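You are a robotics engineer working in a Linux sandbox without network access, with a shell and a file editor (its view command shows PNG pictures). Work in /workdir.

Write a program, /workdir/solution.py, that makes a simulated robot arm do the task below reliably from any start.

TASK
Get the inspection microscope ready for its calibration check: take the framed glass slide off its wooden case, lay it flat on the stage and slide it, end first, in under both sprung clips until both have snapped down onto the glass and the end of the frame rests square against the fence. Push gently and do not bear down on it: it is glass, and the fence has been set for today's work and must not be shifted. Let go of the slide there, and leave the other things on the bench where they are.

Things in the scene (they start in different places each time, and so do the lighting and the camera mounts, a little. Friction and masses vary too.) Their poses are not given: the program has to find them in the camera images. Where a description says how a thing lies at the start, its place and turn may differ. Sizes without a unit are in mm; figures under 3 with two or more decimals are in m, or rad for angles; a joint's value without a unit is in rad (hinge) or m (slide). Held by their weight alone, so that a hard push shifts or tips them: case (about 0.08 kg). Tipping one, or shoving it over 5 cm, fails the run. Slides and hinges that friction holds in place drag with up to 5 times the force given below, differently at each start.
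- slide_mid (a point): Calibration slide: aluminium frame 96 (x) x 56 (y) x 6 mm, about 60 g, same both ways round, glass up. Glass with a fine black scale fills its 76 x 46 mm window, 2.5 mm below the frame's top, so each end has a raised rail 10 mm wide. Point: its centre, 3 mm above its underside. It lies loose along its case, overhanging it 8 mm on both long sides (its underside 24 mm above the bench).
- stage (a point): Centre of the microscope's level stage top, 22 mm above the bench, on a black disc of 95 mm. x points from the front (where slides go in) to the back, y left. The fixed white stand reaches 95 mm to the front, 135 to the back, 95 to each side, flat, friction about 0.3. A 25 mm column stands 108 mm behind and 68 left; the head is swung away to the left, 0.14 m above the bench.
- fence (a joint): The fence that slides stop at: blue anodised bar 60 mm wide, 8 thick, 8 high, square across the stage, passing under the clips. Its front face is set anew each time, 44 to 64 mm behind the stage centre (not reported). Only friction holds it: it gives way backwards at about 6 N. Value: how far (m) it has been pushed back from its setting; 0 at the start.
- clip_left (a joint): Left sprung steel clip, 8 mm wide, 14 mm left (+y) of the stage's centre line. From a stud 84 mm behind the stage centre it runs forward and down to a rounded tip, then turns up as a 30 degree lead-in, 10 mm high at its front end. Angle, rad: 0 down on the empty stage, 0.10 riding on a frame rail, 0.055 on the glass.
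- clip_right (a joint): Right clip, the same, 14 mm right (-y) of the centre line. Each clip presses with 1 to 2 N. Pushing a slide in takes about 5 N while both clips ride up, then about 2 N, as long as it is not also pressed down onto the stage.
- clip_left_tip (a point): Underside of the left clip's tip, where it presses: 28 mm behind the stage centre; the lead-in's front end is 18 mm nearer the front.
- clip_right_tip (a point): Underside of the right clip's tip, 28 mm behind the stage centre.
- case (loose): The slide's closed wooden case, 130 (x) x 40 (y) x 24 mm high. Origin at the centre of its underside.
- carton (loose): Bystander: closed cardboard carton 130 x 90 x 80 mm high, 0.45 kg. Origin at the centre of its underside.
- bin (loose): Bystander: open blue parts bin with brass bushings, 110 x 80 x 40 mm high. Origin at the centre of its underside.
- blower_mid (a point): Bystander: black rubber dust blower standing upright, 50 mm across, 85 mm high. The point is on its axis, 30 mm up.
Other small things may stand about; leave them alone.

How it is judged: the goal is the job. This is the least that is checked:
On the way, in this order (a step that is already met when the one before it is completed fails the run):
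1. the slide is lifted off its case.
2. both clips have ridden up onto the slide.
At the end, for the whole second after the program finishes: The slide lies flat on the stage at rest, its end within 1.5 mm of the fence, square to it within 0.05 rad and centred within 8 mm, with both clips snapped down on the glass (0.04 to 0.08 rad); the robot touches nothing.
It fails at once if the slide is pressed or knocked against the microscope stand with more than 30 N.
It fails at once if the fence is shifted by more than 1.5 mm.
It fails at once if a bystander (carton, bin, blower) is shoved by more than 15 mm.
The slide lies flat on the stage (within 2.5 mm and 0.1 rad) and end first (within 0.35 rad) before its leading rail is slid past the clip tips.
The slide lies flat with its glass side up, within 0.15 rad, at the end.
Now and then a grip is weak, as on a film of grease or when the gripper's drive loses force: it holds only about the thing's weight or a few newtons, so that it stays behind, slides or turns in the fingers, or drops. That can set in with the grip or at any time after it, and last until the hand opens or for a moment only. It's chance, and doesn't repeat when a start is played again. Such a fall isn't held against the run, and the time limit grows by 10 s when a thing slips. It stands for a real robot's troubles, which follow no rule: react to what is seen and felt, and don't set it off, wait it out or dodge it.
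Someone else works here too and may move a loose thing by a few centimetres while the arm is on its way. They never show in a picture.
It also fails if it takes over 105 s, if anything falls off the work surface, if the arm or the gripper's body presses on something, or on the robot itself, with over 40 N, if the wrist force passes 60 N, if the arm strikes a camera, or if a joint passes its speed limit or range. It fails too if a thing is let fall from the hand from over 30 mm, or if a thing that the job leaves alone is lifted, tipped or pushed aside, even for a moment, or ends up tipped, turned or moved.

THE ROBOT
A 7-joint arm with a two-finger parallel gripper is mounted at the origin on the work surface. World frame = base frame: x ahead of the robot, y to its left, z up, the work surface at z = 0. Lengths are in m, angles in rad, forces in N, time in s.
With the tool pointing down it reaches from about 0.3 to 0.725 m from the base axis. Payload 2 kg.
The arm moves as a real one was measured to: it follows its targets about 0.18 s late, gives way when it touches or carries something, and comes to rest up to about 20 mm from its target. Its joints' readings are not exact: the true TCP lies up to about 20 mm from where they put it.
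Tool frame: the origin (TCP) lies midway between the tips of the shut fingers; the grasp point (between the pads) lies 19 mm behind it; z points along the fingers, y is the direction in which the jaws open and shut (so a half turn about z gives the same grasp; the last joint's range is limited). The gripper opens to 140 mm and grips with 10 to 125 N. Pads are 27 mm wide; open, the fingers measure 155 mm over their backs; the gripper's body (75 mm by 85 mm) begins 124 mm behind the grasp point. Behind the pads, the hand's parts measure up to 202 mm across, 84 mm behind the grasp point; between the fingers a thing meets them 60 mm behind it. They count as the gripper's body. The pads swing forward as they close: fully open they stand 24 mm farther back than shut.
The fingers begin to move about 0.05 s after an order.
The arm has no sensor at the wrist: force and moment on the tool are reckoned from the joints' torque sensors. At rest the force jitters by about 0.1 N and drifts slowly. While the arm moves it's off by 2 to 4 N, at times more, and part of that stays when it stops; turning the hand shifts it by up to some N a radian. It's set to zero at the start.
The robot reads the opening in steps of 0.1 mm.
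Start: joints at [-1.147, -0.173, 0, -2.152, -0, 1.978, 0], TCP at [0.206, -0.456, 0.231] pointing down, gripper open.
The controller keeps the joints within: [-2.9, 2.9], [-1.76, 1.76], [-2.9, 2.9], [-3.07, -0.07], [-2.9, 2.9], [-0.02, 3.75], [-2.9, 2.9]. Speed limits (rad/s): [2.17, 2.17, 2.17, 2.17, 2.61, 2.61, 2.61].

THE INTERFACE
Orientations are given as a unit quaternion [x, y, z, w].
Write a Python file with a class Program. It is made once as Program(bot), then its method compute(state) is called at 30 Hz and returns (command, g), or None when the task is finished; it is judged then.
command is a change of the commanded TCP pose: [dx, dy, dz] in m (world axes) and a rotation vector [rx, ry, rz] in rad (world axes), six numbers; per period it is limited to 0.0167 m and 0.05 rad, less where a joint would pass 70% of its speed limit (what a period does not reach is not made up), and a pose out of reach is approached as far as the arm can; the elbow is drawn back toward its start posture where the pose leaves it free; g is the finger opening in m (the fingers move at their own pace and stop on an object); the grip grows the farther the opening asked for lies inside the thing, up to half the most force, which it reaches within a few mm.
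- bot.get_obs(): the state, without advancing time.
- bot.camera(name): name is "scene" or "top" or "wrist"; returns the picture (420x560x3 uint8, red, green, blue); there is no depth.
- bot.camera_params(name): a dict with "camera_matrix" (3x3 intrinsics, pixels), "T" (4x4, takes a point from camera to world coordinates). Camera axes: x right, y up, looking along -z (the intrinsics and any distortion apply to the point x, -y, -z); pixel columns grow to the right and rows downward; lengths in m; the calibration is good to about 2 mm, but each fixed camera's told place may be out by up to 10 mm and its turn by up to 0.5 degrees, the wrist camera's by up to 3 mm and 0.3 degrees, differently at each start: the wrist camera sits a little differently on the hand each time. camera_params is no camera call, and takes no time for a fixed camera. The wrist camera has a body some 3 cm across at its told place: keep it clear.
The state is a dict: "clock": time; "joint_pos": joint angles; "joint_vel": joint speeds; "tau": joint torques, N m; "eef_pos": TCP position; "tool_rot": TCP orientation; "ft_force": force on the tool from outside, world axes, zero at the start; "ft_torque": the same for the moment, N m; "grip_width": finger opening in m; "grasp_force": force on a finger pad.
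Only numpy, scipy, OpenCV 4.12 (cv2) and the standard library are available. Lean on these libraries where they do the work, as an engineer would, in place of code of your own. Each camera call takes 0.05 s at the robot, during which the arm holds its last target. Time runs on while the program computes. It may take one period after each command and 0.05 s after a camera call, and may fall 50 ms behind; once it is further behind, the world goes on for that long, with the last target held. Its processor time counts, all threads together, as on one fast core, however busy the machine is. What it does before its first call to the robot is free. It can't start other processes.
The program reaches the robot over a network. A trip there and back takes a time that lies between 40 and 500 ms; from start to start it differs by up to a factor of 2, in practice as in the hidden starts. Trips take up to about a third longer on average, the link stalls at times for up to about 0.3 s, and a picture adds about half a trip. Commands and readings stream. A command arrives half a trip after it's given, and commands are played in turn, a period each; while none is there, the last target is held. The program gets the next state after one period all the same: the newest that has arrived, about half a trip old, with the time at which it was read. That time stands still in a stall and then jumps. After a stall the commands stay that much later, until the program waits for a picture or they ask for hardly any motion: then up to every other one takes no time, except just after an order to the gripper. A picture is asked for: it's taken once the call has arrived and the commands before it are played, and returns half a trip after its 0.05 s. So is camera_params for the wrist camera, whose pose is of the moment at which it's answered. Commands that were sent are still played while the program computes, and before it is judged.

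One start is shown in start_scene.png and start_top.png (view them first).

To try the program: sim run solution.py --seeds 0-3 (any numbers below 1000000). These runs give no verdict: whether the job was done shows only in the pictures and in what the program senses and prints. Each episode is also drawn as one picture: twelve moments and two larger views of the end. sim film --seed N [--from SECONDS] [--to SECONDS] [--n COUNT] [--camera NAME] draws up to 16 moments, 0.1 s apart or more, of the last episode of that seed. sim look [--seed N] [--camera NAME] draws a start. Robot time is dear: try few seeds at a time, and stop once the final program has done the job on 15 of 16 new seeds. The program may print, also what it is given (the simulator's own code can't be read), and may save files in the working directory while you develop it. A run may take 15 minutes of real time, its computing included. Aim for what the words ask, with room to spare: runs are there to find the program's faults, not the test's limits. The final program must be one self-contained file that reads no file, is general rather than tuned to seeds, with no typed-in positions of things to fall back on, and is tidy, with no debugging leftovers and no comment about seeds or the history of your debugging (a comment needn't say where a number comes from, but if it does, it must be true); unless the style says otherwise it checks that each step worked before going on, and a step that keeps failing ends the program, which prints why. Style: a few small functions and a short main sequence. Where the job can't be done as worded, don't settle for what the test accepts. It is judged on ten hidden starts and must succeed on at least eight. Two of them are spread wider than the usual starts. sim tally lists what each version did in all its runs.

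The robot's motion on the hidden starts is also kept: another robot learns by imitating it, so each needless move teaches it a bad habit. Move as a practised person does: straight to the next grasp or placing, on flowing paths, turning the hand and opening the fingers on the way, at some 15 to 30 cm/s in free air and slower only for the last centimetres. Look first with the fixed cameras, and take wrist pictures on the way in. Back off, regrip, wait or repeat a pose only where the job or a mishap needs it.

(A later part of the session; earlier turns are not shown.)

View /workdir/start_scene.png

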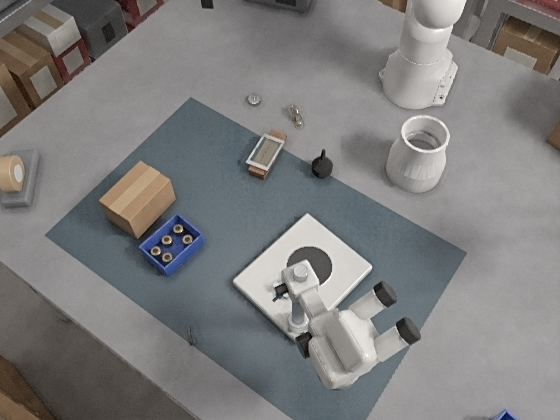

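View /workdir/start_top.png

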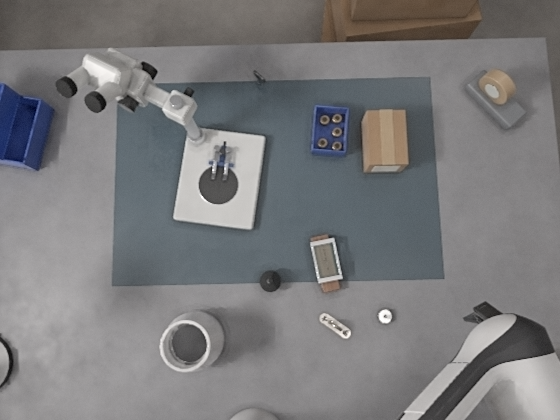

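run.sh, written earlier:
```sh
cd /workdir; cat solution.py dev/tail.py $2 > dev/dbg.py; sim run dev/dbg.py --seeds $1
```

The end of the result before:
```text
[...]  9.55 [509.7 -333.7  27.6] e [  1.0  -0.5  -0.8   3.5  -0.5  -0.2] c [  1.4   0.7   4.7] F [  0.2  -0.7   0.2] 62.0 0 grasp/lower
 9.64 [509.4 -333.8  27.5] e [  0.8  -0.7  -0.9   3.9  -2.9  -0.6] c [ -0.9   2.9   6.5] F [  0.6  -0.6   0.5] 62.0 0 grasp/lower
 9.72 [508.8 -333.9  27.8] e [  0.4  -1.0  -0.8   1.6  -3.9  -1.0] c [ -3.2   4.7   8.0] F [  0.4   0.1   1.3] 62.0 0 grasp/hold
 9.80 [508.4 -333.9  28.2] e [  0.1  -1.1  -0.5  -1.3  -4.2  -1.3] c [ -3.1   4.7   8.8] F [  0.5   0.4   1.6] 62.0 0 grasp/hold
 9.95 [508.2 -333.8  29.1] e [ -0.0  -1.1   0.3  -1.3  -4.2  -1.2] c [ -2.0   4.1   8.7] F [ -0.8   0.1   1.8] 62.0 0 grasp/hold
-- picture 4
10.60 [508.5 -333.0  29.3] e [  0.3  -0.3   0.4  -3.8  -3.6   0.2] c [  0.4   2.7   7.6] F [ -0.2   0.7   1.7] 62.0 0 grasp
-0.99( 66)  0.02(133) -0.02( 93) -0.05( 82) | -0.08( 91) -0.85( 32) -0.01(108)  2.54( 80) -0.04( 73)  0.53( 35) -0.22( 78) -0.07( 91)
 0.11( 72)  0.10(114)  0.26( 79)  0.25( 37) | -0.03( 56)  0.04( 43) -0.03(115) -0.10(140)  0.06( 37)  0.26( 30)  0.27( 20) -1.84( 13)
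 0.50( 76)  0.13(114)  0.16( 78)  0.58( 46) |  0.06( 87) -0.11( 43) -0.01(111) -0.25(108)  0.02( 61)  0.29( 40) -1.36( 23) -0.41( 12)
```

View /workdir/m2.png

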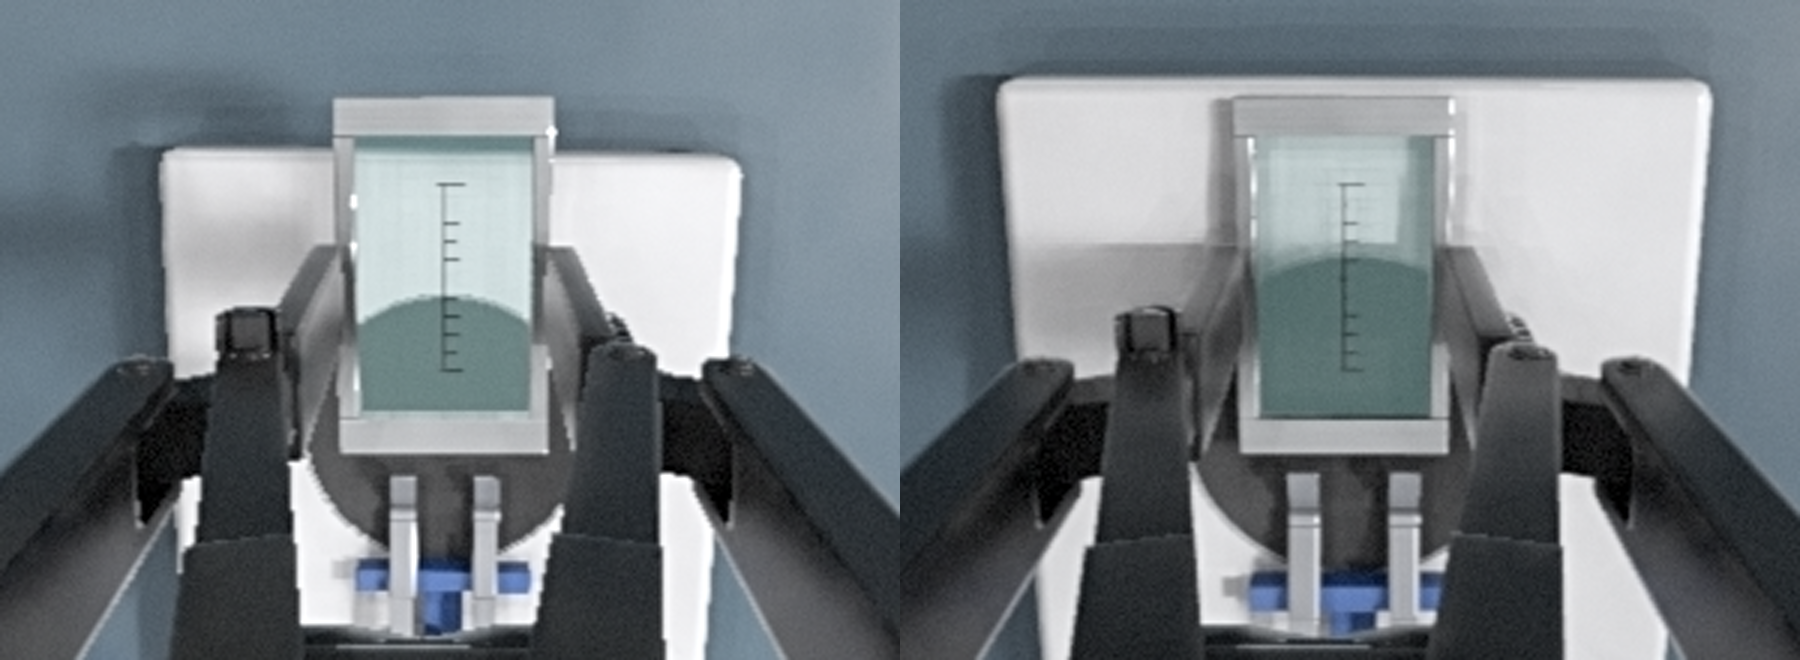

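```bash
cd /workdir && cat -n solution.py
```

```bash
cd /workdir && cat dev/run.sh dev/tail.py dev/drop.py dev/sum.py; sim tally
```

```text
     1	"""Lay the framed slide on the microscope stage and push it under the clips to the fence.
     2	
     3	Poses are 4x4 matrices in the frame of the arm's own readings. Everything precise is
     4	measured with the wrist camera, so the error of those readings drops out.
     5	"""
     6	from collections import deque
     7	
     8	import cv2
     9	import numpy as np
    10	from numpy.linalg import inv, norm
    11	from scipy.interpolate import BSpline
    12	from scipy.optimize import least_squares
    13	from scipy.spatial.transform import Rotation
    14	from scipy.special import betainc
    15	
    16	DT = 1 / 30
    17	ATTEMPTS = 5
    18	HALF_LENGTH, HALF_WIDTH, HALF_HEIGHT = .048, .028, .003   # the slide
    19	STAGE_Z, CASE_Z = .022, .024
    20	OPEN, AJAR, SNUG, SHUT = .14, .078, .062, .052
    21	FIRM = 28                   # least pad force of a sound grip, N; SHUT gives about 40
    22	TIP_CLEARANCE = .0022       # fingertips above the slide's underside
    23	VIEW_Z, CARRY_Z = .105, .13     # TCP heights that clear the tallest bystander
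    24	# Where the slide's leading end is, behind the stage centre:
    25	END_LAID = .006             # when laid down, short of the clips
    26	END_RAMP = (.015, .028)     # while it lifts the clips
    27	END_UNDER = .032            # with its rail under the clips, short of the nearest fence
    28	PUSH_RAMP, PUSH_UNDER = 4.5, 2.     # expected drag on and past the clips' lead-in, N
    29	PUSH_RATE, PUSH_EXTRA = 2., 4.      # how fast (N/s) and how far (N) the push may grow beyond that
    30	
    31	
    32	class Mishap(Exception):
    33	    """A step went wrong in a way that a fresh grasp can mend."""
    34	
    35	
    36	class Failure(Exception):
    37	    """The job cannot go on."""
    38	
    39	
    40	# ---------------------------------------------------------------- geometry
    41	
    42	def pose(x=0., y=0., z=0., turn=(0, 0, 0)):
    43	    T = np.eye(4)
    44	    T[:3, :3] = cv2.Rodrigues(np.array(turn, float))[0]
    45	    T[:3, 3] = x, y, z
    46	    return T
    47	
    48	
    49	def apply(T, points):
    50	    return points @ T[:3, :3].T + T[:3, 3]
    51	
    52	
    53	def yaw(T):
    54	    return np.arctan2(T[1, 0], T[0, 0])
    55	
    56	
    57	def tilt(T):
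    58	    return np.arccos(min(abs(T[2, 2]), 1.))
    59	
    60	
    61	def level(T, z):
    62	    """The pose with the place and heading of T, level at height z."""
    63	    return pose(T[0, 3], T[1, 3], z, (0, 0, yaw(T)))
    64	
    65	
    66	def facing(slide, heading):
    67	    """The slide's pose taken the way round that points along a heading."""
    68	    return slide if np.cos(yaw(slide) - heading) > 0 else slide @ pose(turn=(0, 0, np.pi))
    69	
    70	
    71	def difference(a, b):
    72	    """Shift and rotation vector, in world axes, that take pose b to pose a."""
    73	    return np.r_[a[:3, 3] - b[:3, 3], Rotation.from_matrix(a[:3, :3] @ b[:3, :3].T).as_rotvec()]
    74	
    75	
    76	def displaced(T, change):
    77	    moved = pose(turn=change[3:]) @ T
    78	    moved[:3, 3] = T[:3, 3] + change[:3]
    79	    return moved
    80	
    81	
    82	def hand_pose(state):
    83	    return pose(*state["eef_pos"], Rotation.from_quat(state["tool_rot"]).as_rotvec())
    84	
    85	
    86	def tip_z(width):
    87	    """Fingertip position along the tool axis: the pads swing on 100 mm links."""
    88	    return .1 * (np.sqrt(1 - (5 * width - .049) ** 2) - .9988)
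    89	
    90	
    91	DOWN = pose(turn=(np.pi, 0, 0))
    92	# The slide as it sits in the hand after a good grasp.
    93	IDEAL_GRIP = pose(z=tip_z(2 * HALF_WIDTH) + TIP_CLEARANCE - HALF_HEIGHT) @ DOWN
    94	
    95	
    96	# ---------------------------------------------------------------- vision
    97	
    98	def edge(start, end, dark, wall=0., step=.002):
    99	    """Samples of an edge: point, tangent, direction of its dark side, height of the wall below."""
   100	    start, end = np.array(start, float), np.array(end, float)
   101	    length = norm(end - start)
   102	    points = np.linspace(start, end, max(3, int(length / step)))
   103	    return np.c_[points, np.tile(np.r_[(end - start) / length, dark, wall], (len(points), 1))]
   104	
   105	
   106	def disc_edge(radius):
   107	    angle = np.linspace(0, 2 * np.pi, 100, endpoint=False)
   108	    c, s, zero = np.cos(angle), np.sin(angle), 0 * angle
   109	    return np.c_[radius * c, radius * s, zero, -s, c, zero, -c, -s, zero, zero]
   110	
   111	
   112	def pad_edges(width):
   113	    y, z = width / 2, tip_z(width)
   114	    return np.vstack([e for s in (1, -1) for e in (
   115	        edge((-.011, s * y, z), (.011, s * y, z), (0, s, 0), step=.001),
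   116	        edge((-.0135, s * (y + .0015), z), (-.0135, s * (y + .005), z), (1, 0, 0), step=.0007),
   117	        edge((.0135, s * y, z - .002), (.0135, s * y, z - .03), (0, s, 0)))])
   118	
   119	
   120	SLIDE_EDGES = np.vstack([e for s in (1, -1) for e in (
   121	    edge((-.046, s * .028, .003), (.046, s * .028, .003), (0, s, 0), .006),
   122	    edge((-.036, s * .023, .003), (.036, s * .023, .003), (0, -s, 0), .0025),
   123	    edge((s * .048, -.026, .003), (s * .048, .026, .003), (s, 0, 0), .006),
   124	    edge((s * .038, -.021, .003), (s * .038, .021, .003), (-s, 0, 0), .0025))])
   125	# The slide's leading end, beside and between the clips.
   126	END_EDGES = np.vstack([edge((.048, a, .003), (.048, b, .003), (1, 0, 0), step=.001)
   127	                       for a, b in ((-.027, -.02), (-.008, .008), (.02, .027))])
   128	# The stand's edges are rounded, so their outline lies a little below the stage.
   129	STAND_EDGES = np.vstack([
   130	    edge((-.095, -.085, -.007), (-.095, .085, -.007), (-1, 0, 0), .015, .003),
   131	    edge((-.085, .095, -.007), (.07, .095, -.007), (0, 1, 0), .015, .003),
   132	    edge((-.085, -.095, -.007), (.12, -.095, -.007), (0, -1, 0), .015, .003)])
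   133	STAGE_EDGES = np.vstack([STAND_EDGES, disc_edge(.0472)])
   134	# The fence's rear top edge outside the clips, from the foot of its front face. It shows 0.3 mm early.
   135	FENCE_EDGES = np.vstack([edge((.0077, s * .020, .008), (.0077, s * .029, .008), (-1, 0, 0), step=.001)
   136	                         for s in (1, -1)])
   137	PALM_EDGE = np.array([[-.011, 0, -.1435]])
   138	FIXED = 1e-5    # spread of a coordinate that a fit must leave alone
   139	
   140	
   141	class View:
   142	    """A picture and the pose of the camera that took it."""
   143	
   144	    def __init__(self, image, matrix, camera):
   145	        self.image = image
   146	        # High on bare metal and white paint, low on anything dark, coloured or seen through the green glass.
   147	        rgb = image.astype(np.float32)
   148	        green = cv2.GaussianBlur(rgb @ np.float32([-1.5, 3, -1.5]), (3, 3), 0)
   149	        red, _, blue = cv2.split(rgb)
   150	        self.white = np.minimum(red, blue) - abs(red - blue) - green
   151	        self.hidden = np.zeros(image.shape[:2], np.uint8)
   152	        self.eye = camera[:3, 3]
   153	        self.projection = matrix @ np.diag([1., -1, -1]) @ inv(camera)[:3]
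   154	
   155	    def project(self, T, points):
   156	        h = apply(self.projection @ T, points)
   157	        return h[:, :2] / h[:, 2:]
   158	
   159	    def plan(self, image, T, half, pixel):
   160	        """The image on the xy plane of T: a square of 2 * half + 1 pixels about its origin."""
   161	        grid = np.array([[pixel, 0, -half * pixel], [0, pixel, -half * pixel], [0, 0, 0], [0, 0, 1]])
   162	        return cv2.warpPerspective(image, self.projection @ T @ grid, (2 * half + 1,) * 2,
   163	                                   flags=cv2.INTER_LINEAR | cv2.WARP_INVERSE_MAP,
   164	                                   borderMode=cv2.BORDER_REPLICATE)
   165	
   166	    def hide_gripper(self, hand, width):
   167	        """Mark the pads, links and palm; each part is the hull of some (x, y from, y to, z) sections."""
   168	        y, z = width / 2, tip_z(width)
   169	        parts = ([(.015, y - .001, y + .010, z + .001), (.015, y - .001, y + .010, z - .066)],
   170	                 [(.017, y + .004, y + .03, z - .06), (.021, .014, .03, -.15)],
   171	                 [(.016, y + .01, y + .04, z - .06), (.016, y + .02, y + .06, z - .11), (.02, .02, .06, -.15)])
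   172	        for side in (1, -1):
   173	            for part in parts:
   174	                corners = [(s * x, side * v, h) for x, *span, h in part for s in (1, -1) for v in span]
   175	                outline = cv2.convexHull(self.project(hand, np.array(corners)).round().astype(np.int32))
   176	                cv2.fillConvexPoly(self.hidden, outline, 1)
   177	        self.hidden[int(self.project(hand, PALM_EDGE)[0, 1]):] = 1
   178	
   179	
   180	def edge_pixels(view, pixels, normals, reach):
   181	    """The steepest bright-to-dark step along each normal, its contrast, and whether it is in sight."""
   182	    offsets = np.arange(-reach - 1, reach + 1.01, .25)
   183	    grid = (pixels[:, None] + offsets[:, None] * normals[:, None]).astype(np.float32)
   184	    profile = cv2.remap(view.white, grid, None, cv2.INTER_CUBIC, borderMode=cv2.BORDER_REPLICATE)
   185	    hidden = cv2.remap(view.hidden, grid, None, cv2.INTER_NEAREST, borderValue=1) > 0
   186	    drop = (profile[:, :-6] - profile[:, 6:]) * ~hidden[:, 3:-3]
   187	    peak = drop[:, 1:-1].argmax(axis=1) + 1
   188	    before, best, after = (drop[np.arange(len(peak)), peak + i] for i in (-1, 0, 1))
   189	    visible = ~hidden[:, len(offsets) // 2]
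   190	    found = visible & (best > 6) & (best >= before) & (best >= after)
   191	    offset = offsets[peak + 3] + found * .125 * (before - after) / np.minimum(before - 2 * best + after, -1e-6)
   192	    return pixels + offset[:, None] * normals, best * found, visible
   193	
   194	
   195	def fit(view, edges, guess, spread, reaches):
   196	    """Fit an edge model near a guessed pose; returns the pose and the share of edges that agree."""
   197	    def placed(x):
   198	        return guess @ pose(*x[:3], x[3:])
   199	
   200	    def miss(x):
   201	        return ((view.project(placed(x), points) - seen) * normals).sum(axis=1)
   202	
   203	    def cost(x):
   204	        error = miss(x)
   205	        error -= excuse * (np.bincount(group, weight * error) / (np.bincount(group, weight) + 1e-9))[group]
   206	        return np.r_[soft * weight * np.arcsinh(error / soft), .3 * x / spread]
   207	
   208	    x = np.zeros(6)
   209	    top, tangent, dark, wall = edges[:, :3], edges[:, 3:6], edges[:, 6:9], edges[:, 9]
   210	    group = np.r_[0, np.cumsum(np.diff(dark, axis=0).any(axis=1))]
   211	    for reach in reaches:
   212	        T = placed(x)
   213	        # Where the wall below an edge is in view, the step may lie anywhere on it,
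   214	        # so an error common to that whole edge is partly excused.
   215	        wall_seen = ((apply(inv(T), view.eye) - top) * dark).sum(axis=1) > 0
   216	        points = top - np.outer(wall * wall_seen / 2, (0, 0, 1))
   217	        pixels = view.project(T, points)
   218	        along = view.project(T, points + .001 * tangent) - pixels
   219	        normals = along[:, ::-1] * (1, -1) / norm(along, axis=1)[:, None]
   220	        normals *= np.sign(((view.project(T, points + .001 * dark) - pixels) * normals).sum(axis=1))[:, None]
   221	        doubt = abs(((view.project(T, top) - pixels) * normals).sum(axis=1))
   222	        seen, contrast, visible = edge_pixels(view, pixels, normals, reach)
   223	        soft = .075 * reach
   224	        weight = np.minimum(contrast / 40, 1)
   225	        excuse = 1 - 1 / np.hypot(1, doubt / (2 * soft))
   226	        x = least_squares(cost, x, x_scale=[.001] * 3 + [.01] * 3, method="lm", xtol=1e-3, ftol=1e-3).x
   227	    return placed(x), np.sum((contrast > 0) & (abs(miss(x)) < .7 + doubt)) / max(visible.sum(), len(edges) / 2)
   228	
   229	
   230	def frame_candidates(view, centre, radius, heights):
   231	    """Level poses, best first, at which a bright frame of the slide's size shows."""
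   232	    pixel, margin = .0025, 22
   233	    half = int(radius / pixel) + margin
   234	    end = 2 * half + 1 - margin
   235	    found = []
   236	    for z in heights:
   237	        for angle in np.arange(-np.pi / 2, np.pi / 2, np.pi / 36):
   238	            plane = pose(centre[0], centre[1], z + HALF_HEIGHT, (0, 0, angle))
   239	            plan = view.plan(view.white, plane, half, pixel)
   240	            bars, rails = cv2.blur(plan, (27, 1)), cv2.blur(plan, (1, 15))
   241	            strips = [[bars[margin + s * i:end + s * i, margin:end] for i in (8, 10, 13)] for s in (1, -1)]
   242	            strips += [[rails[margin:end, margin + s * i:end + s * i] for i in (14, 17, 21)] for s in (1, -1)]
   243	            score = sum(np.sqrt(np.clip(frame - inside, 0, 50)) + .5 * np.sqrt(np.clip(frame - outside, 0, 50))
   244	                        for inside, frame, outside in strips)
   245	            _, best, _, spot = cv2.minMaxLoc(score)
   246	            found.append((best, plane @ pose(*(np.array(spot) + margin - half) * pixel, -HALF_HEIGHT)))
   247	    return [T for _, T in sorted(found, key=lambda f: -f[0])]
   248	
   249	
   250	def find_slide(view, near):
   251	    """The slide within a hand's breadth of a place, on the bench or on something low; or None."""
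   252	    guesses = frame_candidates(view, near[:2, 3], .12, (.005, .03))
   253	    best, most = None, .55
   254	    for lean in (.04, .3):
   255	        for guess in guesses[:4]:
   256	            slide, share = fit(view, SLIDE_EDGES, guess, [.02] * 3 + [lean, lean, .2], (5, 3, 2, 1.5))
   257	            if share > .85:
   258	                return slide
   259	            if share > most:
   260	                best, most = slide, share
   261	    return best
   262	
   263	
   264	def track_slide(view, expected, spread=(.005, .005, .005, .03, .03, .05)):
   265	    slide, share = fit(view, SLIDE_EDGES, expected, spread, (5, 2.5, 1.5))
   266	    return slide if share > .45 else None
   267	
   268	
   269	def track_flat_slide(view, expected, stage):
   270	    """Like track_slide, for a slide that lies on the stage; most exact at its leading end."""
   271	    flat = stage @ level(inv(stage) @ expected, HALF_HEIGHT)
   272	    slide = track_slide(view, flat, (.005, .005, FIXED, FIXED, FIXED, .05))
   273	    if slide is None:
   274	        return None
   275	    refined, share = fit(view, END_EDGES, slide, [.002] + [FIXED] * 5, (1.5, 1.5))
   276	    return refined if share > .6 else slide
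   277	
   278	
   279	def find_stage(view, centre, radius):
   280	    """Rough pose of the stage: a black disc on white, then the turn of the stand around it."""
   281	    pixel = .0025
   282	    half = int(radius / pixel)
   283	    plane = pose(centre[0], centre[1], STAGE_Z)
   284	    r = np.hypot(*np.mgrid[-34:35, -34:35]) * pixel
< truncated lines 285-467 >
...                    np.eye(4), [.004] * 3 + [.002] * 3, (9, 3, 1.5))
   468	        if share < .4:
   469	            raise Failure("the fingertips cannot be seen")
   470	        self.mount = inv(seen) @ self.mount
   471	
   472	
   473	# ---------------------------------------------------------------- the job
   474	
   475	class Scene:
   476	    """Where the slide and the stage were last seen."""
   477	
   478	    def __init__(self, bot):
   479	        self.bot = bot
   480	        view = self.look_from_top()
   481	        self.stage, self.stage_rough = find_stage(view, (.5, .05), .45), True
   482	
   483	    def look_from_top(self):
   484	        told = self.bot.camera_params("top")
   485	        view = View(self.bot.camera("top"), told["camera_matrix"], told["T"])
   486	        self.slide = frame_candidates(view, (.5, -.1), .35, [CASE_Z + HALF_HEIGHT])[0]
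   487	        return view
   488	
   489	    def see_stage(self, view):
   490	        """Update the stage; False if it cannot be made out."""
   491	        stage = None if self.stage_rough else track_stage(view, self.stage, False)
   492	        if stage is None:
   493	            stage = track_stage(view, self.stage, True)
   494	        if stage is None:
   495	            return False
   496	        self.stage, self.stage_rough = stage, False
   497	        return True
   498	
   499	    def see_slide(self, view, heading, search=False):
   500	        """Update a slide that lies loose; False if it is not in the view."""
   501	        slide = None if search else track_slide(view, self.slide)
   502	        if slide is None:
   503	            slide = find_slide(view, self.slide)
   504	        if slide is None:
   505	            return False
   506	        self.slide = facing(slide, heading)
   507	        if norm(self.on_stage()[:2, 3]) < .12 and self.see_stage(view) and self.lies_on_stand():
   508	            # On white the frame's outline is faint, so the stage gives the better height.
   509	            flat = track_flat_slide(view, self.slide, self.stage)
   510	            self.slide = self.slide if flat is None else flat
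   511	        return True
   512	
   513	    def on_stage(self):
   514	        return inv(self.stage) @ self.slide
   515	
   516	    def lies_on_stand(self):
   517	        slide = self.on_stage()
   518	        return abs(slide[:2, 3]).max() < .095 and abs(slide[2, 3] - HALF_HEIGHT) < .006 and tilt(slide) < .08
   519	
   520	    def lies_in_lane(self):
   521	        """Whether the slide can be pushed in from where it lies."""
   522	        slide = self.on_stage()
   523	        end = apply(slide, np.array([HALF_LENGTH, 0, 0]))
   524	        return self.lies_on_stand() and abs(yaw(slide)) < .2 and abs(end[1]) < .008 and end[0] > -.01
   525	
   526	
   527	def seek(arm, scene):
   528	    """Go over the slide and find it with the wrist camera."""
   529	    arm.opening = OPEN
   530	    for _ in range(2):
   531	        heading = (yaw(arm.goal) + yaw(scene.stage)) / 2
   532	        above = level(facing(scene.slide, heading), VIEW_Z) @ DOWN
   533	        climb = [level(arm.goal, VIEW_Z) @ DOWN] if arm.goal[2, 3] < VIEW_Z - .01 else []
   534	        yield from arm.move(above, climb)
   535	        if scene.see_slide(arm.look()[0], yaw(above), search=True):
   536	            return
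   537	        # Make way for the top camera.
   538	        aside = pose(turn=(0, 0, -1.1)) @ pose(.5, 0, .25) @ DOWN
   539	        yield from arm.move(aside, [pose(z=.15) @ arm.goal])
   540	        yield from arm.hold(.2)
   541	        scene.look_from_top()
   542	    raise Failure("the slide cannot be found")
   543	
   544	
   545	def astride(arm, scene):
   546	    """Whether the fingers stand on either side of the slide or just above that."""
   547	    off = inv(scene.slide) @ arm.goal @ IDEAL_GRIP
   548	    return abs(off[1, 3]) < .006 and abs(off[0, 3]) < .04 and off[2, 3] < .022 and abs(yaw(off)) < .12
   549	
   550	
   551	def reach(arm, scene):
   552	    """Bring the fingers down on either side of the slide's middle."""
   553	    arm.opening = AJAR
   554	    for _ in range(3):
   555	        if astride(arm, scene):
   556	            yield from arm.lower(scene.slide @ inv(IDEAL_GRIP))
   557	            return
   558	        over = scene.slide @ pose(z=.016) @ inv(IDEAL_GRIP)
   559	        climb = [pose(z=.04) @ arm.goal] if arm.goal[2, 3] < over[2, 3] + .02 else []
   560	        yield from arm.lower(over, climb + [pose(z=.04) @ over], .17)
   561	        yield from arm.hold(.2)
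   562	        if not scene.see_slide(arm.look()[0], yaw(scene.slide)):
   563	            raise Mishap("the slide is out of sight")
   564	    raise Mishap("the slide keeps moving")
   565	
   566	
   567	def grasp(arm, scene):
   568	    """Close on the slide's long sides, with the fingertips just above its underside."""
   569	    arm.opening = SNUG
   570	    yield from arm.hold(.2)
   571	    for _ in range(3):
   572	        view, _ = arm.look()
   573	        if not (scene.see_slide(view, yaw(scene.slide)) and astride(arm, scene)):
   574	            raise Mishap("the slide is not between the fingers")
   575	        off = inv(arm.hand @ IDEAL_GRIP) @ scene.slide
   576	        if -.0015 < off[2, 3] < .0008 and abs(off[0, 3]) < .004:
   577	            break
   578	        yield from arm.lower(scene.slide @ inv(IDEAL_GRIP))
   579	        yield from arm.hold(.3)
   580	    # The pads swing forward as they close, so a sudden squeeze would knock the slide down.
   581	    for arm.opening in np.linspace(SNUG - .004, SHUT, 6):
   582	        yield from arm.step(arm.goal)
   583	    yield from arm.hold(arm.trip + .6, until=lambda: arm.state["grasp_force"] > FIRM)
   584	    if arm.state["grasp_force"] < FIRM or abs(arm.state["grip_width"] - 2 * HALF_WIDTH) > .005:
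   585	        raise Mishap("the fingers did not close firmly on the slide")
   586	    # The pads centre and square the slide, but keep its place along the fingers and its pitch.
   587	    arm.grip = IDEAL_GRIP @ pose(off[0, 3], 0, off[2, 3], (0, -off[2, 0], 0))
   588	
   589	
   590	def hand_at(arm, scene, end, height=0.):
   591	    """The hand's pose that puts the slide's leading end on the stage's centre line."""
   592	    return scene.stage @ pose(end - HALF_LENGTH, 0, HALF_HEIGHT + height) @ inv(arm.grip)
   593	
   594	
   595	def sits_firmly(arm, view, hand):
   596	    """Whether the slide is still where it was gripped; if it has shifted, the grip is updated."""
   597	    for shift in (0, -.008, .008, -.016, .016):
   598	        slide = track_slide(view, hand @ arm.grip @ pose(shift), (.005, .001, .002, .01, .02, .01))
   599	        if slide is not None:
   600	            moved = inv(hand @ arm.grip) @ slide
   601	            if abs(moved[0, 3]) < .003 and tilt(moved) < .08:
   602	                return True
   603	            arm.grip = inv(hand) @ slide
   604	            break
   605	    return False
   606	
   607	
   608	def carry(arm, scene):
   609	    """Bring the slide just above the stage, in front of the clips; True if it still sits firmly."""
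   610	    above = level(scene.stage @ pose(END_LAID - HALF_LENGTH), .085) @ DOWN
   611	    height = .085 if scene.lies_on_stand() else CARRY_Z
   612	    yield from arm.move(above, [level(arm.goal, height), level(above, height)])
   613	    view, hand = arm.look()
   614	    if not scene.see_stage(view):
   615	        raise Failure("the stage cannot be made out")
   616	    firm = sits_firmly(arm, view, hand)
   617	    over = hand_at(arm, scene, END_LAID, .008)
   618	    yield from arm.lower(over, [pose(z=.025) @ over], .13 if firm else .02)
   619	    yield from arm.hold(.2)
   620	    view, hand = arm.look()
   621	    scene.see_stage(view)
   622	    return firm and sits_firmly(arm, view, hand)
   623	
   624	
   625	def lay(arm, scene):
   626	    """Set the slide down on the stage by aiming a little below it until the hand stops short."""
   627	    firm = yield from carry(arm, scene)
   628	    arm.free = np.diag([1., 1, 0, 1, 1, 1])
   629	    for depth in (.0025, .005, .0075):
   630	        yield from arm.lower(hand_at(arm, scene, END_LAID, -depth), speed=.015)
   631	        yield from arm.hold(arm.trip, until=lambda: arm.hand[2, 3] - arm.goal[2, 3] > .0013 > 9 * arm.travel(5))
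   632	        height = arm.hand[2, 3] - hand_at(arm, scene, END_LAID)[2, 3]
   633	        if height + depth > .0013:
   634	            break
   635	    else:
   636	        raise Mishap("the slide did not touch the stage")
   637	    if not firm or height > .0025 or arm.state["grasp_force"] < FIRM:
   638	        raise Mishap("the slide is loose in the fingers")
   639	
   640	
   641	def end_of(arm, scene, hand):
   642	    """How far behind the stage centre the held slide's leading end is."""
   643	    return apply(inv(scene.stage) @ hand @ arm.grip, np.array([HALF_LENGTH, 0, 0]))[0]
   644	
   645	
   646	def push(arm, scene, end, speed, arrived):
   647	    """Slide the slide along the stage to a place, then push slowly harder until it has arrived.
   648	
   649	    The drag is met with a force along the stage: a target that merely ran ahead
   650	    would tip the soft arm and press the slide down.
   651	    """
   652	    def step(goal, extra=0.):
   653	        drag = min(np.interp(end_of(arm, scene, goal), [END_RAMP[0], END_RAMP[0] + .005], [0, PUSH_RAMP]),
   654	                   np.interp(end_of(arm, scene, arm.hand), [END_RAMP[1] - .003, END_RAMP[1]], [PUSH_RAMP, PUSH_UNDER]))
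   655	        arm.load += .4 * ((drag + extra) * forward - (0, 0, .5) - arm.load)
   656	        yield from arm.step(goal)
   657	
   658	    forward = scene.stage[:3, 0]
   659	    arm.free = np.diag([1., 1, 0, 1, 1, 1]) - np.outer(np.r_[forward, 0, 0, 0], np.r_[forward, 0, 0, 0])
   660	    height = (inv(scene.stage) @ arm.hand @ arm.grip)[2, 3] - HALF_HEIGHT
   661	    arm.goal = pose(z=arm.hand[2, 3] - arm.goal[2, 3]) @ arm.goal
   662	    for goal in path(arm.goal, hand_at(arm, scene, end, height), speed=speed):
   663	        yield from step(goal)
   664	    for extra in np.arange(0, PUSH_EXTRA + PUSH_RATE * arm.trip, PUSH_RATE * DT):
   665	        if arrived(extra):
   666	            break
   667	        yield from step(arm.goal, min(extra, PUSH_EXTRA))
   668	    for _ in range(4):
   669	        yield from step(arm.goal)
   670	
   671	
   672	def see_fence(arm, scene):
   673	    """Where the fence stands; also checks where the slide now sits in the fingers."""
   674	    view, hand = arm.look()
   675	    scene.see_stage(view)
   676	    slide = track_flat_slide(view, hand @ arm.grip, scene.stage)
   677	    shift = np.inf if slide is None else (inv(hand @ arm.grip) @ slide)[0, 3]
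   678	    if abs(shift) > .004:
   679	        raise Mishap("the slide slipped in the fingers")
   680	    arm.grip = arm.grip @ pose(shift)
   681	    fence = find_fence(view, scene.stage)
   682	    if fence is None:
   683	        raise Mishap("the fence cannot be made out")
   684	    return fence
   685	
   686	
   687	def insert(arm, scene):
   688	    """Push the slide under the clips, look for the fence, and push on until the slide stops there."""
   689	    def under_clips(_=None):
   690	        return end_of(arm, scene, arm.hand) > END_RAMP[1] + .002
   691	
   692	    def at_fence(extra):
   693	        gap = fence - end_of(arm, scene, arm.hand)
   694	        stalled = arm.travel(10) < .0002 and extra > PUSH_RATE * arm.trip + .8
   695	        return gap < -.001 or (gap < .001 and stalled)
   696	
   697	    for _ in range(2):
   698	        if not under_clips():
   699	            yield from push(arm, scene, END_UNDER, .025, under_clips)
   700	            yield from arm.hold(.6, until=lambda: arm.travel(3) < .001)
   701	            if not under_clips():
   702	                break
   703	        fence = see_fence(arm, scene)
   704	        if under_clips():
   705	            yield from push(arm, scene, fence, .018, at_fence)
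   706	            return
   707	    raise Mishap("the slide is stuck at the clips")
   708	
   709	
   710	def release(arm):
   711	    """Ease off and open the fingers where they are."""
   712	    arm.grip = None
   713	    arm.load, arm.free, arm.opening = np.zeros(3), np.eye(6), AJAR
   714	    yield from arm.hold(.2)
   715	
   716	
   717	def check(arm, scene):
   718	    """Lift the hand clear and make sure that the slide rests square against the fence."""
   719	    scene.slide = arm.hand @ IDEAL_GRIP
   720	    yield from arm.move(pose(z=.05) @ arm.goal, speed=.2)
   721	    view, _ = arm.look()
   722	    if not scene.see_slide(view, yaw(scene.stage)):
   723	        raise Mishap("the slide is out of sight")
   724	    slide, fence = scene.on_stage(), find_fence(view, scene.stage)
   725	    if fence is None:
   726	        raise Mishap("the fence cannot be made out")
   727	    gap = fence - slide[0, 3] - HALF_LENGTH
   728	    report = f"{gap * 1000:.1f} mm from the fence, {slide[1, 3] * 1000:.1f} mm off centre, {yaw(slide):.3f} rad askew"
   729	    if not (scene.lies_on_stand() and gap < .001 and abs(slide[1, 3]) < .005 and abs(yaw(slide)) < .025):
   730	        raise Mishap("the slide lies " + report)
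   731	    print("Done: the slide lies", report)
   732	
   733	
   734	def job(arm):
   735	    scene = Scene(arm.bot)
   736	    arm.calibrate()
   737	    in_sight = False
   738	    for _ in range(ATTEMPTS):
   739	        try:
   740	            if not in_sight:
   741	                yield from seek(arm, scene)
   742	            yield from reach(arm, scene)
   743	            yield from grasp(arm, scene)
   744	            if not scene.lies_in_lane():
   745	                yield from lay(arm, scene)
   746	            yield from insert(arm, scene)
   747	            yield from release(arm)
   748	            yield from check(arm, scene)
   749	            return
   750	        except Mishap as reason:
   751	            print("Trying again:", reason)
   752	        if arm.grip is not None:
   753	            scene.slide = arm.hand @ arm.grip
   754	        yield from release(arm)
   755	        in_sight = scene.see_slide(arm.look()[0], yaw(arm.goal), search=True)
   756	    raise Failure(f"the slide is not in place after {ATTEMPTS} attempts")
   757	
   758	
   759	class Program:
   760	    def __init__(self, bot):
   761	        self.bot = bot
   762	        self.arm = self.commands = None
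   763	
   764	    def compute(self, state):
   765	        if self.arm is None:
   766	            self.arm = Arm(self.bot, state)
   767	            self.commands = job(self.arm)
   768	        self.arm.sense(state)
   769	        try:
   770	            return next(self.commands), self.arm.opening
   771	        except StopIteration:
   772	            return None
   773	        except Failure as reason:
   774	            print("Stopped:", reason)
   775	            return None
```

```text
cd /workdir; cat solution.py dev/tail.py $2 > dev/dbg.py; sim run dev/dbg.py --seeds $1

# ======== development logging
import pickle, time, traceback, sys
_P=Program; _L={'log':[],'pics':[],'fits':[]}
_fit=fit
def fit(view,edges,guess,spread,reaches):
    T,q=_fit(view,edges,guess,spread,reaches);_L['fits'].append((len(_L['pics'])-1,len(edges),guess,T,q));return T,q
_look=Arm.look
def look(self):
    v,h=_look(self);_L['pics'].append(dict(img=v.image,hand=h,mount=self.mount,K=self.matrix,st=self.state,k=len(_L['log']),where=sys._getframe(1).f_code.co_name));return v,h
Arm.look=look
class Bot:
    def __init__(s,b):s.b=b
    def get_obs(s):return s.b.get_obs()
    def camera_params(s,n):
        r=s.b.camera_params(n);_L[n+'_p']=r;return r
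    def camera(s,n):
        r=s.b.camera(n);_L.setdefault(n,r);return r
def _stack(g):
    o=[]
    while g is not None and getattr(g,'gi_frame',None): o.append(g.gi_code.co_name);g=g.gi_yieldfrom
    return '/'.join(o[1:-1])
class Program(_P):
    def __init__(s,b):super().__init__(Bot(b))
    def compute(s,st):
        try:r=super().compute(st)
        except Exception: print(traceback.format_exc());r=None
        a=s.arm
        if r is None:
            f='/workdir/data/run_%d.pkl'%(time.time()*1000%1e9);pickle.dump(_L,open(f,'wb'));print(f,'trip %.2f'%a.trip)
        else:
            _L['log'].append(dict(st=st,goal=a.goal,sent=a.sent,due=a.due(),load=a.load.copy(),trim=a.trim.copy(),g=r[1],ph=_stack(s.commands)))
            r=_hook(s,st,r)
        return r
def _hook(s,st,r): return r
_D={'n':0}
def _hook(s,st,r):
    # test only: let go once, when the commanded hand has covered a share of the way
    if 'u' not in _D: _D['u']=[.03,.35,.62,.9][int(_L['top_p']['T'][0,3]*1e5)%4] if U is None else U;print('drop at',_D['u'])
    if 'carry/move' in _L['log'][-1]['ph'] and _D['n']==0:
        p=s.arm.goal[:3,3];_D.setdefault('p0',p)
        u=(p[1]-_D['p0'][1])/(.12-_D['p0'][1]) if _D['u']>.05 else p[2]-_D['p0'][2]+.029
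        if u>_D['u']:_D['n']=1
    if 0<_D['n']<7: _D['n']+=1;return r[0],.062
    return r
U=None
from show import *
for a in sys.argv[1:]:
    L=load(a);lg=L['log'];print('==',a,[ (p['where'][:5],round(p['st']['clock'],1)) for p in L['pics']])
    def seg(k): return [r for r in lg if k in r['ph']]
    P=seg('push')
    if P:
        R=pose(turn=(0,0,yaw(P[0]['goal'])))[:3,:3].T;F=np.array([R@r['st']['ft_force'] for r in P]);E=np.array([difference(hand_pose(r['st']),r['due']) for r in P[20:]])
        F-=np.mean([R@r['st']['ft_force'] for r in seg('lay/lower')[:10] or P[:5]],0)
        print('  push Fx %.1f Fz %.1f..%.1f end Fx %.1f; gripF max %.0f min %.0f; ez %.1f..%.1f; rot %.0f'%(F[:,0].min(),F[:,2].min(),F[:,2].max(),F[-1,0],max(r['st']['grasp_force'] for r in P),min(r['st']['grasp_force'] for r in P),E[:,2].min()*1e3,E[:,2].max()*1e3,norm(E[:,3:],axis=1).max()*1e3))
    print('  peak|F| %.1f'%max(norm(r['st']['ft_force']) for r in lg),'shares',' '.join('%d:%.2f'%(j,q) for j,n,g,T,q in L['fits'] if n in(258,275,18,82)))
    for i,p in enumerate(L['pics']):
        f={n:T for j,n,g,T,q in L['fits'] if j==i}
        if p['where']=='grasp' and 258 in f: print('  in hand',six(inv(p['hand']@IDEAL_GRIP)@f[258]))
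        if 18 in f and 28 in f: print('  ',p['where'],'fence %.1f end %.1f'%((inv(f[275])@f[18])[0,3]*1e3,(inv(f[275])@f[28])[0,3]*1e3+48),six(inv(f[275])@f[28])[[1,5]],'hand z %.1f'%((inv(f[275])@p['hand'])[2,3]*1e3))
version 1, dev/p0.py: 2 runs, on seeds 0-1; peak wrist force 0 N, highest fall 0 mm, largest shift of a thing to be left alone 0 mm
version 2, dev/p1.py: 1 runs, on seeds 1; peak wrist force 12 N, highest fall 0 mm, largest shift of a thing to be left alone 0 mm
version 3, dev/dbg.py: 1 runs, on seeds 0; peak wrist force 9 N, highest fall 0 mm, largest shift of a thing to be left alone 0 mm
version 4, dev/dbg.py: 1 runs, on seeds 3; peak wrist force 5 N, highest fall 0 mm, largest shift of a thing to be left alone 0 mm
version 5, dev/dbg.py: 1 runs, on seeds 0; peak wrist force 8 N, highest fall 0 mm, largest shift of a thing to be left alone 0 mm
version 6, dev/dbg.py: 3 runs, on seeds 1-3; peak wrist force 10 N, highest fall 0 mm, largest shift of a thing to be left alone 0 mm
version 7, dev/dbg.py: 4 runs, on seeds 4-7; peak wrist force 13 N, highest fall 0 mm, largest shift of a thing to be left alone 0 mm
version 8, dev/dbg.py: 4 runs, on seeds 8-11; peak wrist force 9 N, highest fall 96 mm, largest shift of a thing to be left alone 0 mm
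The program as it stands hasn't run.
```

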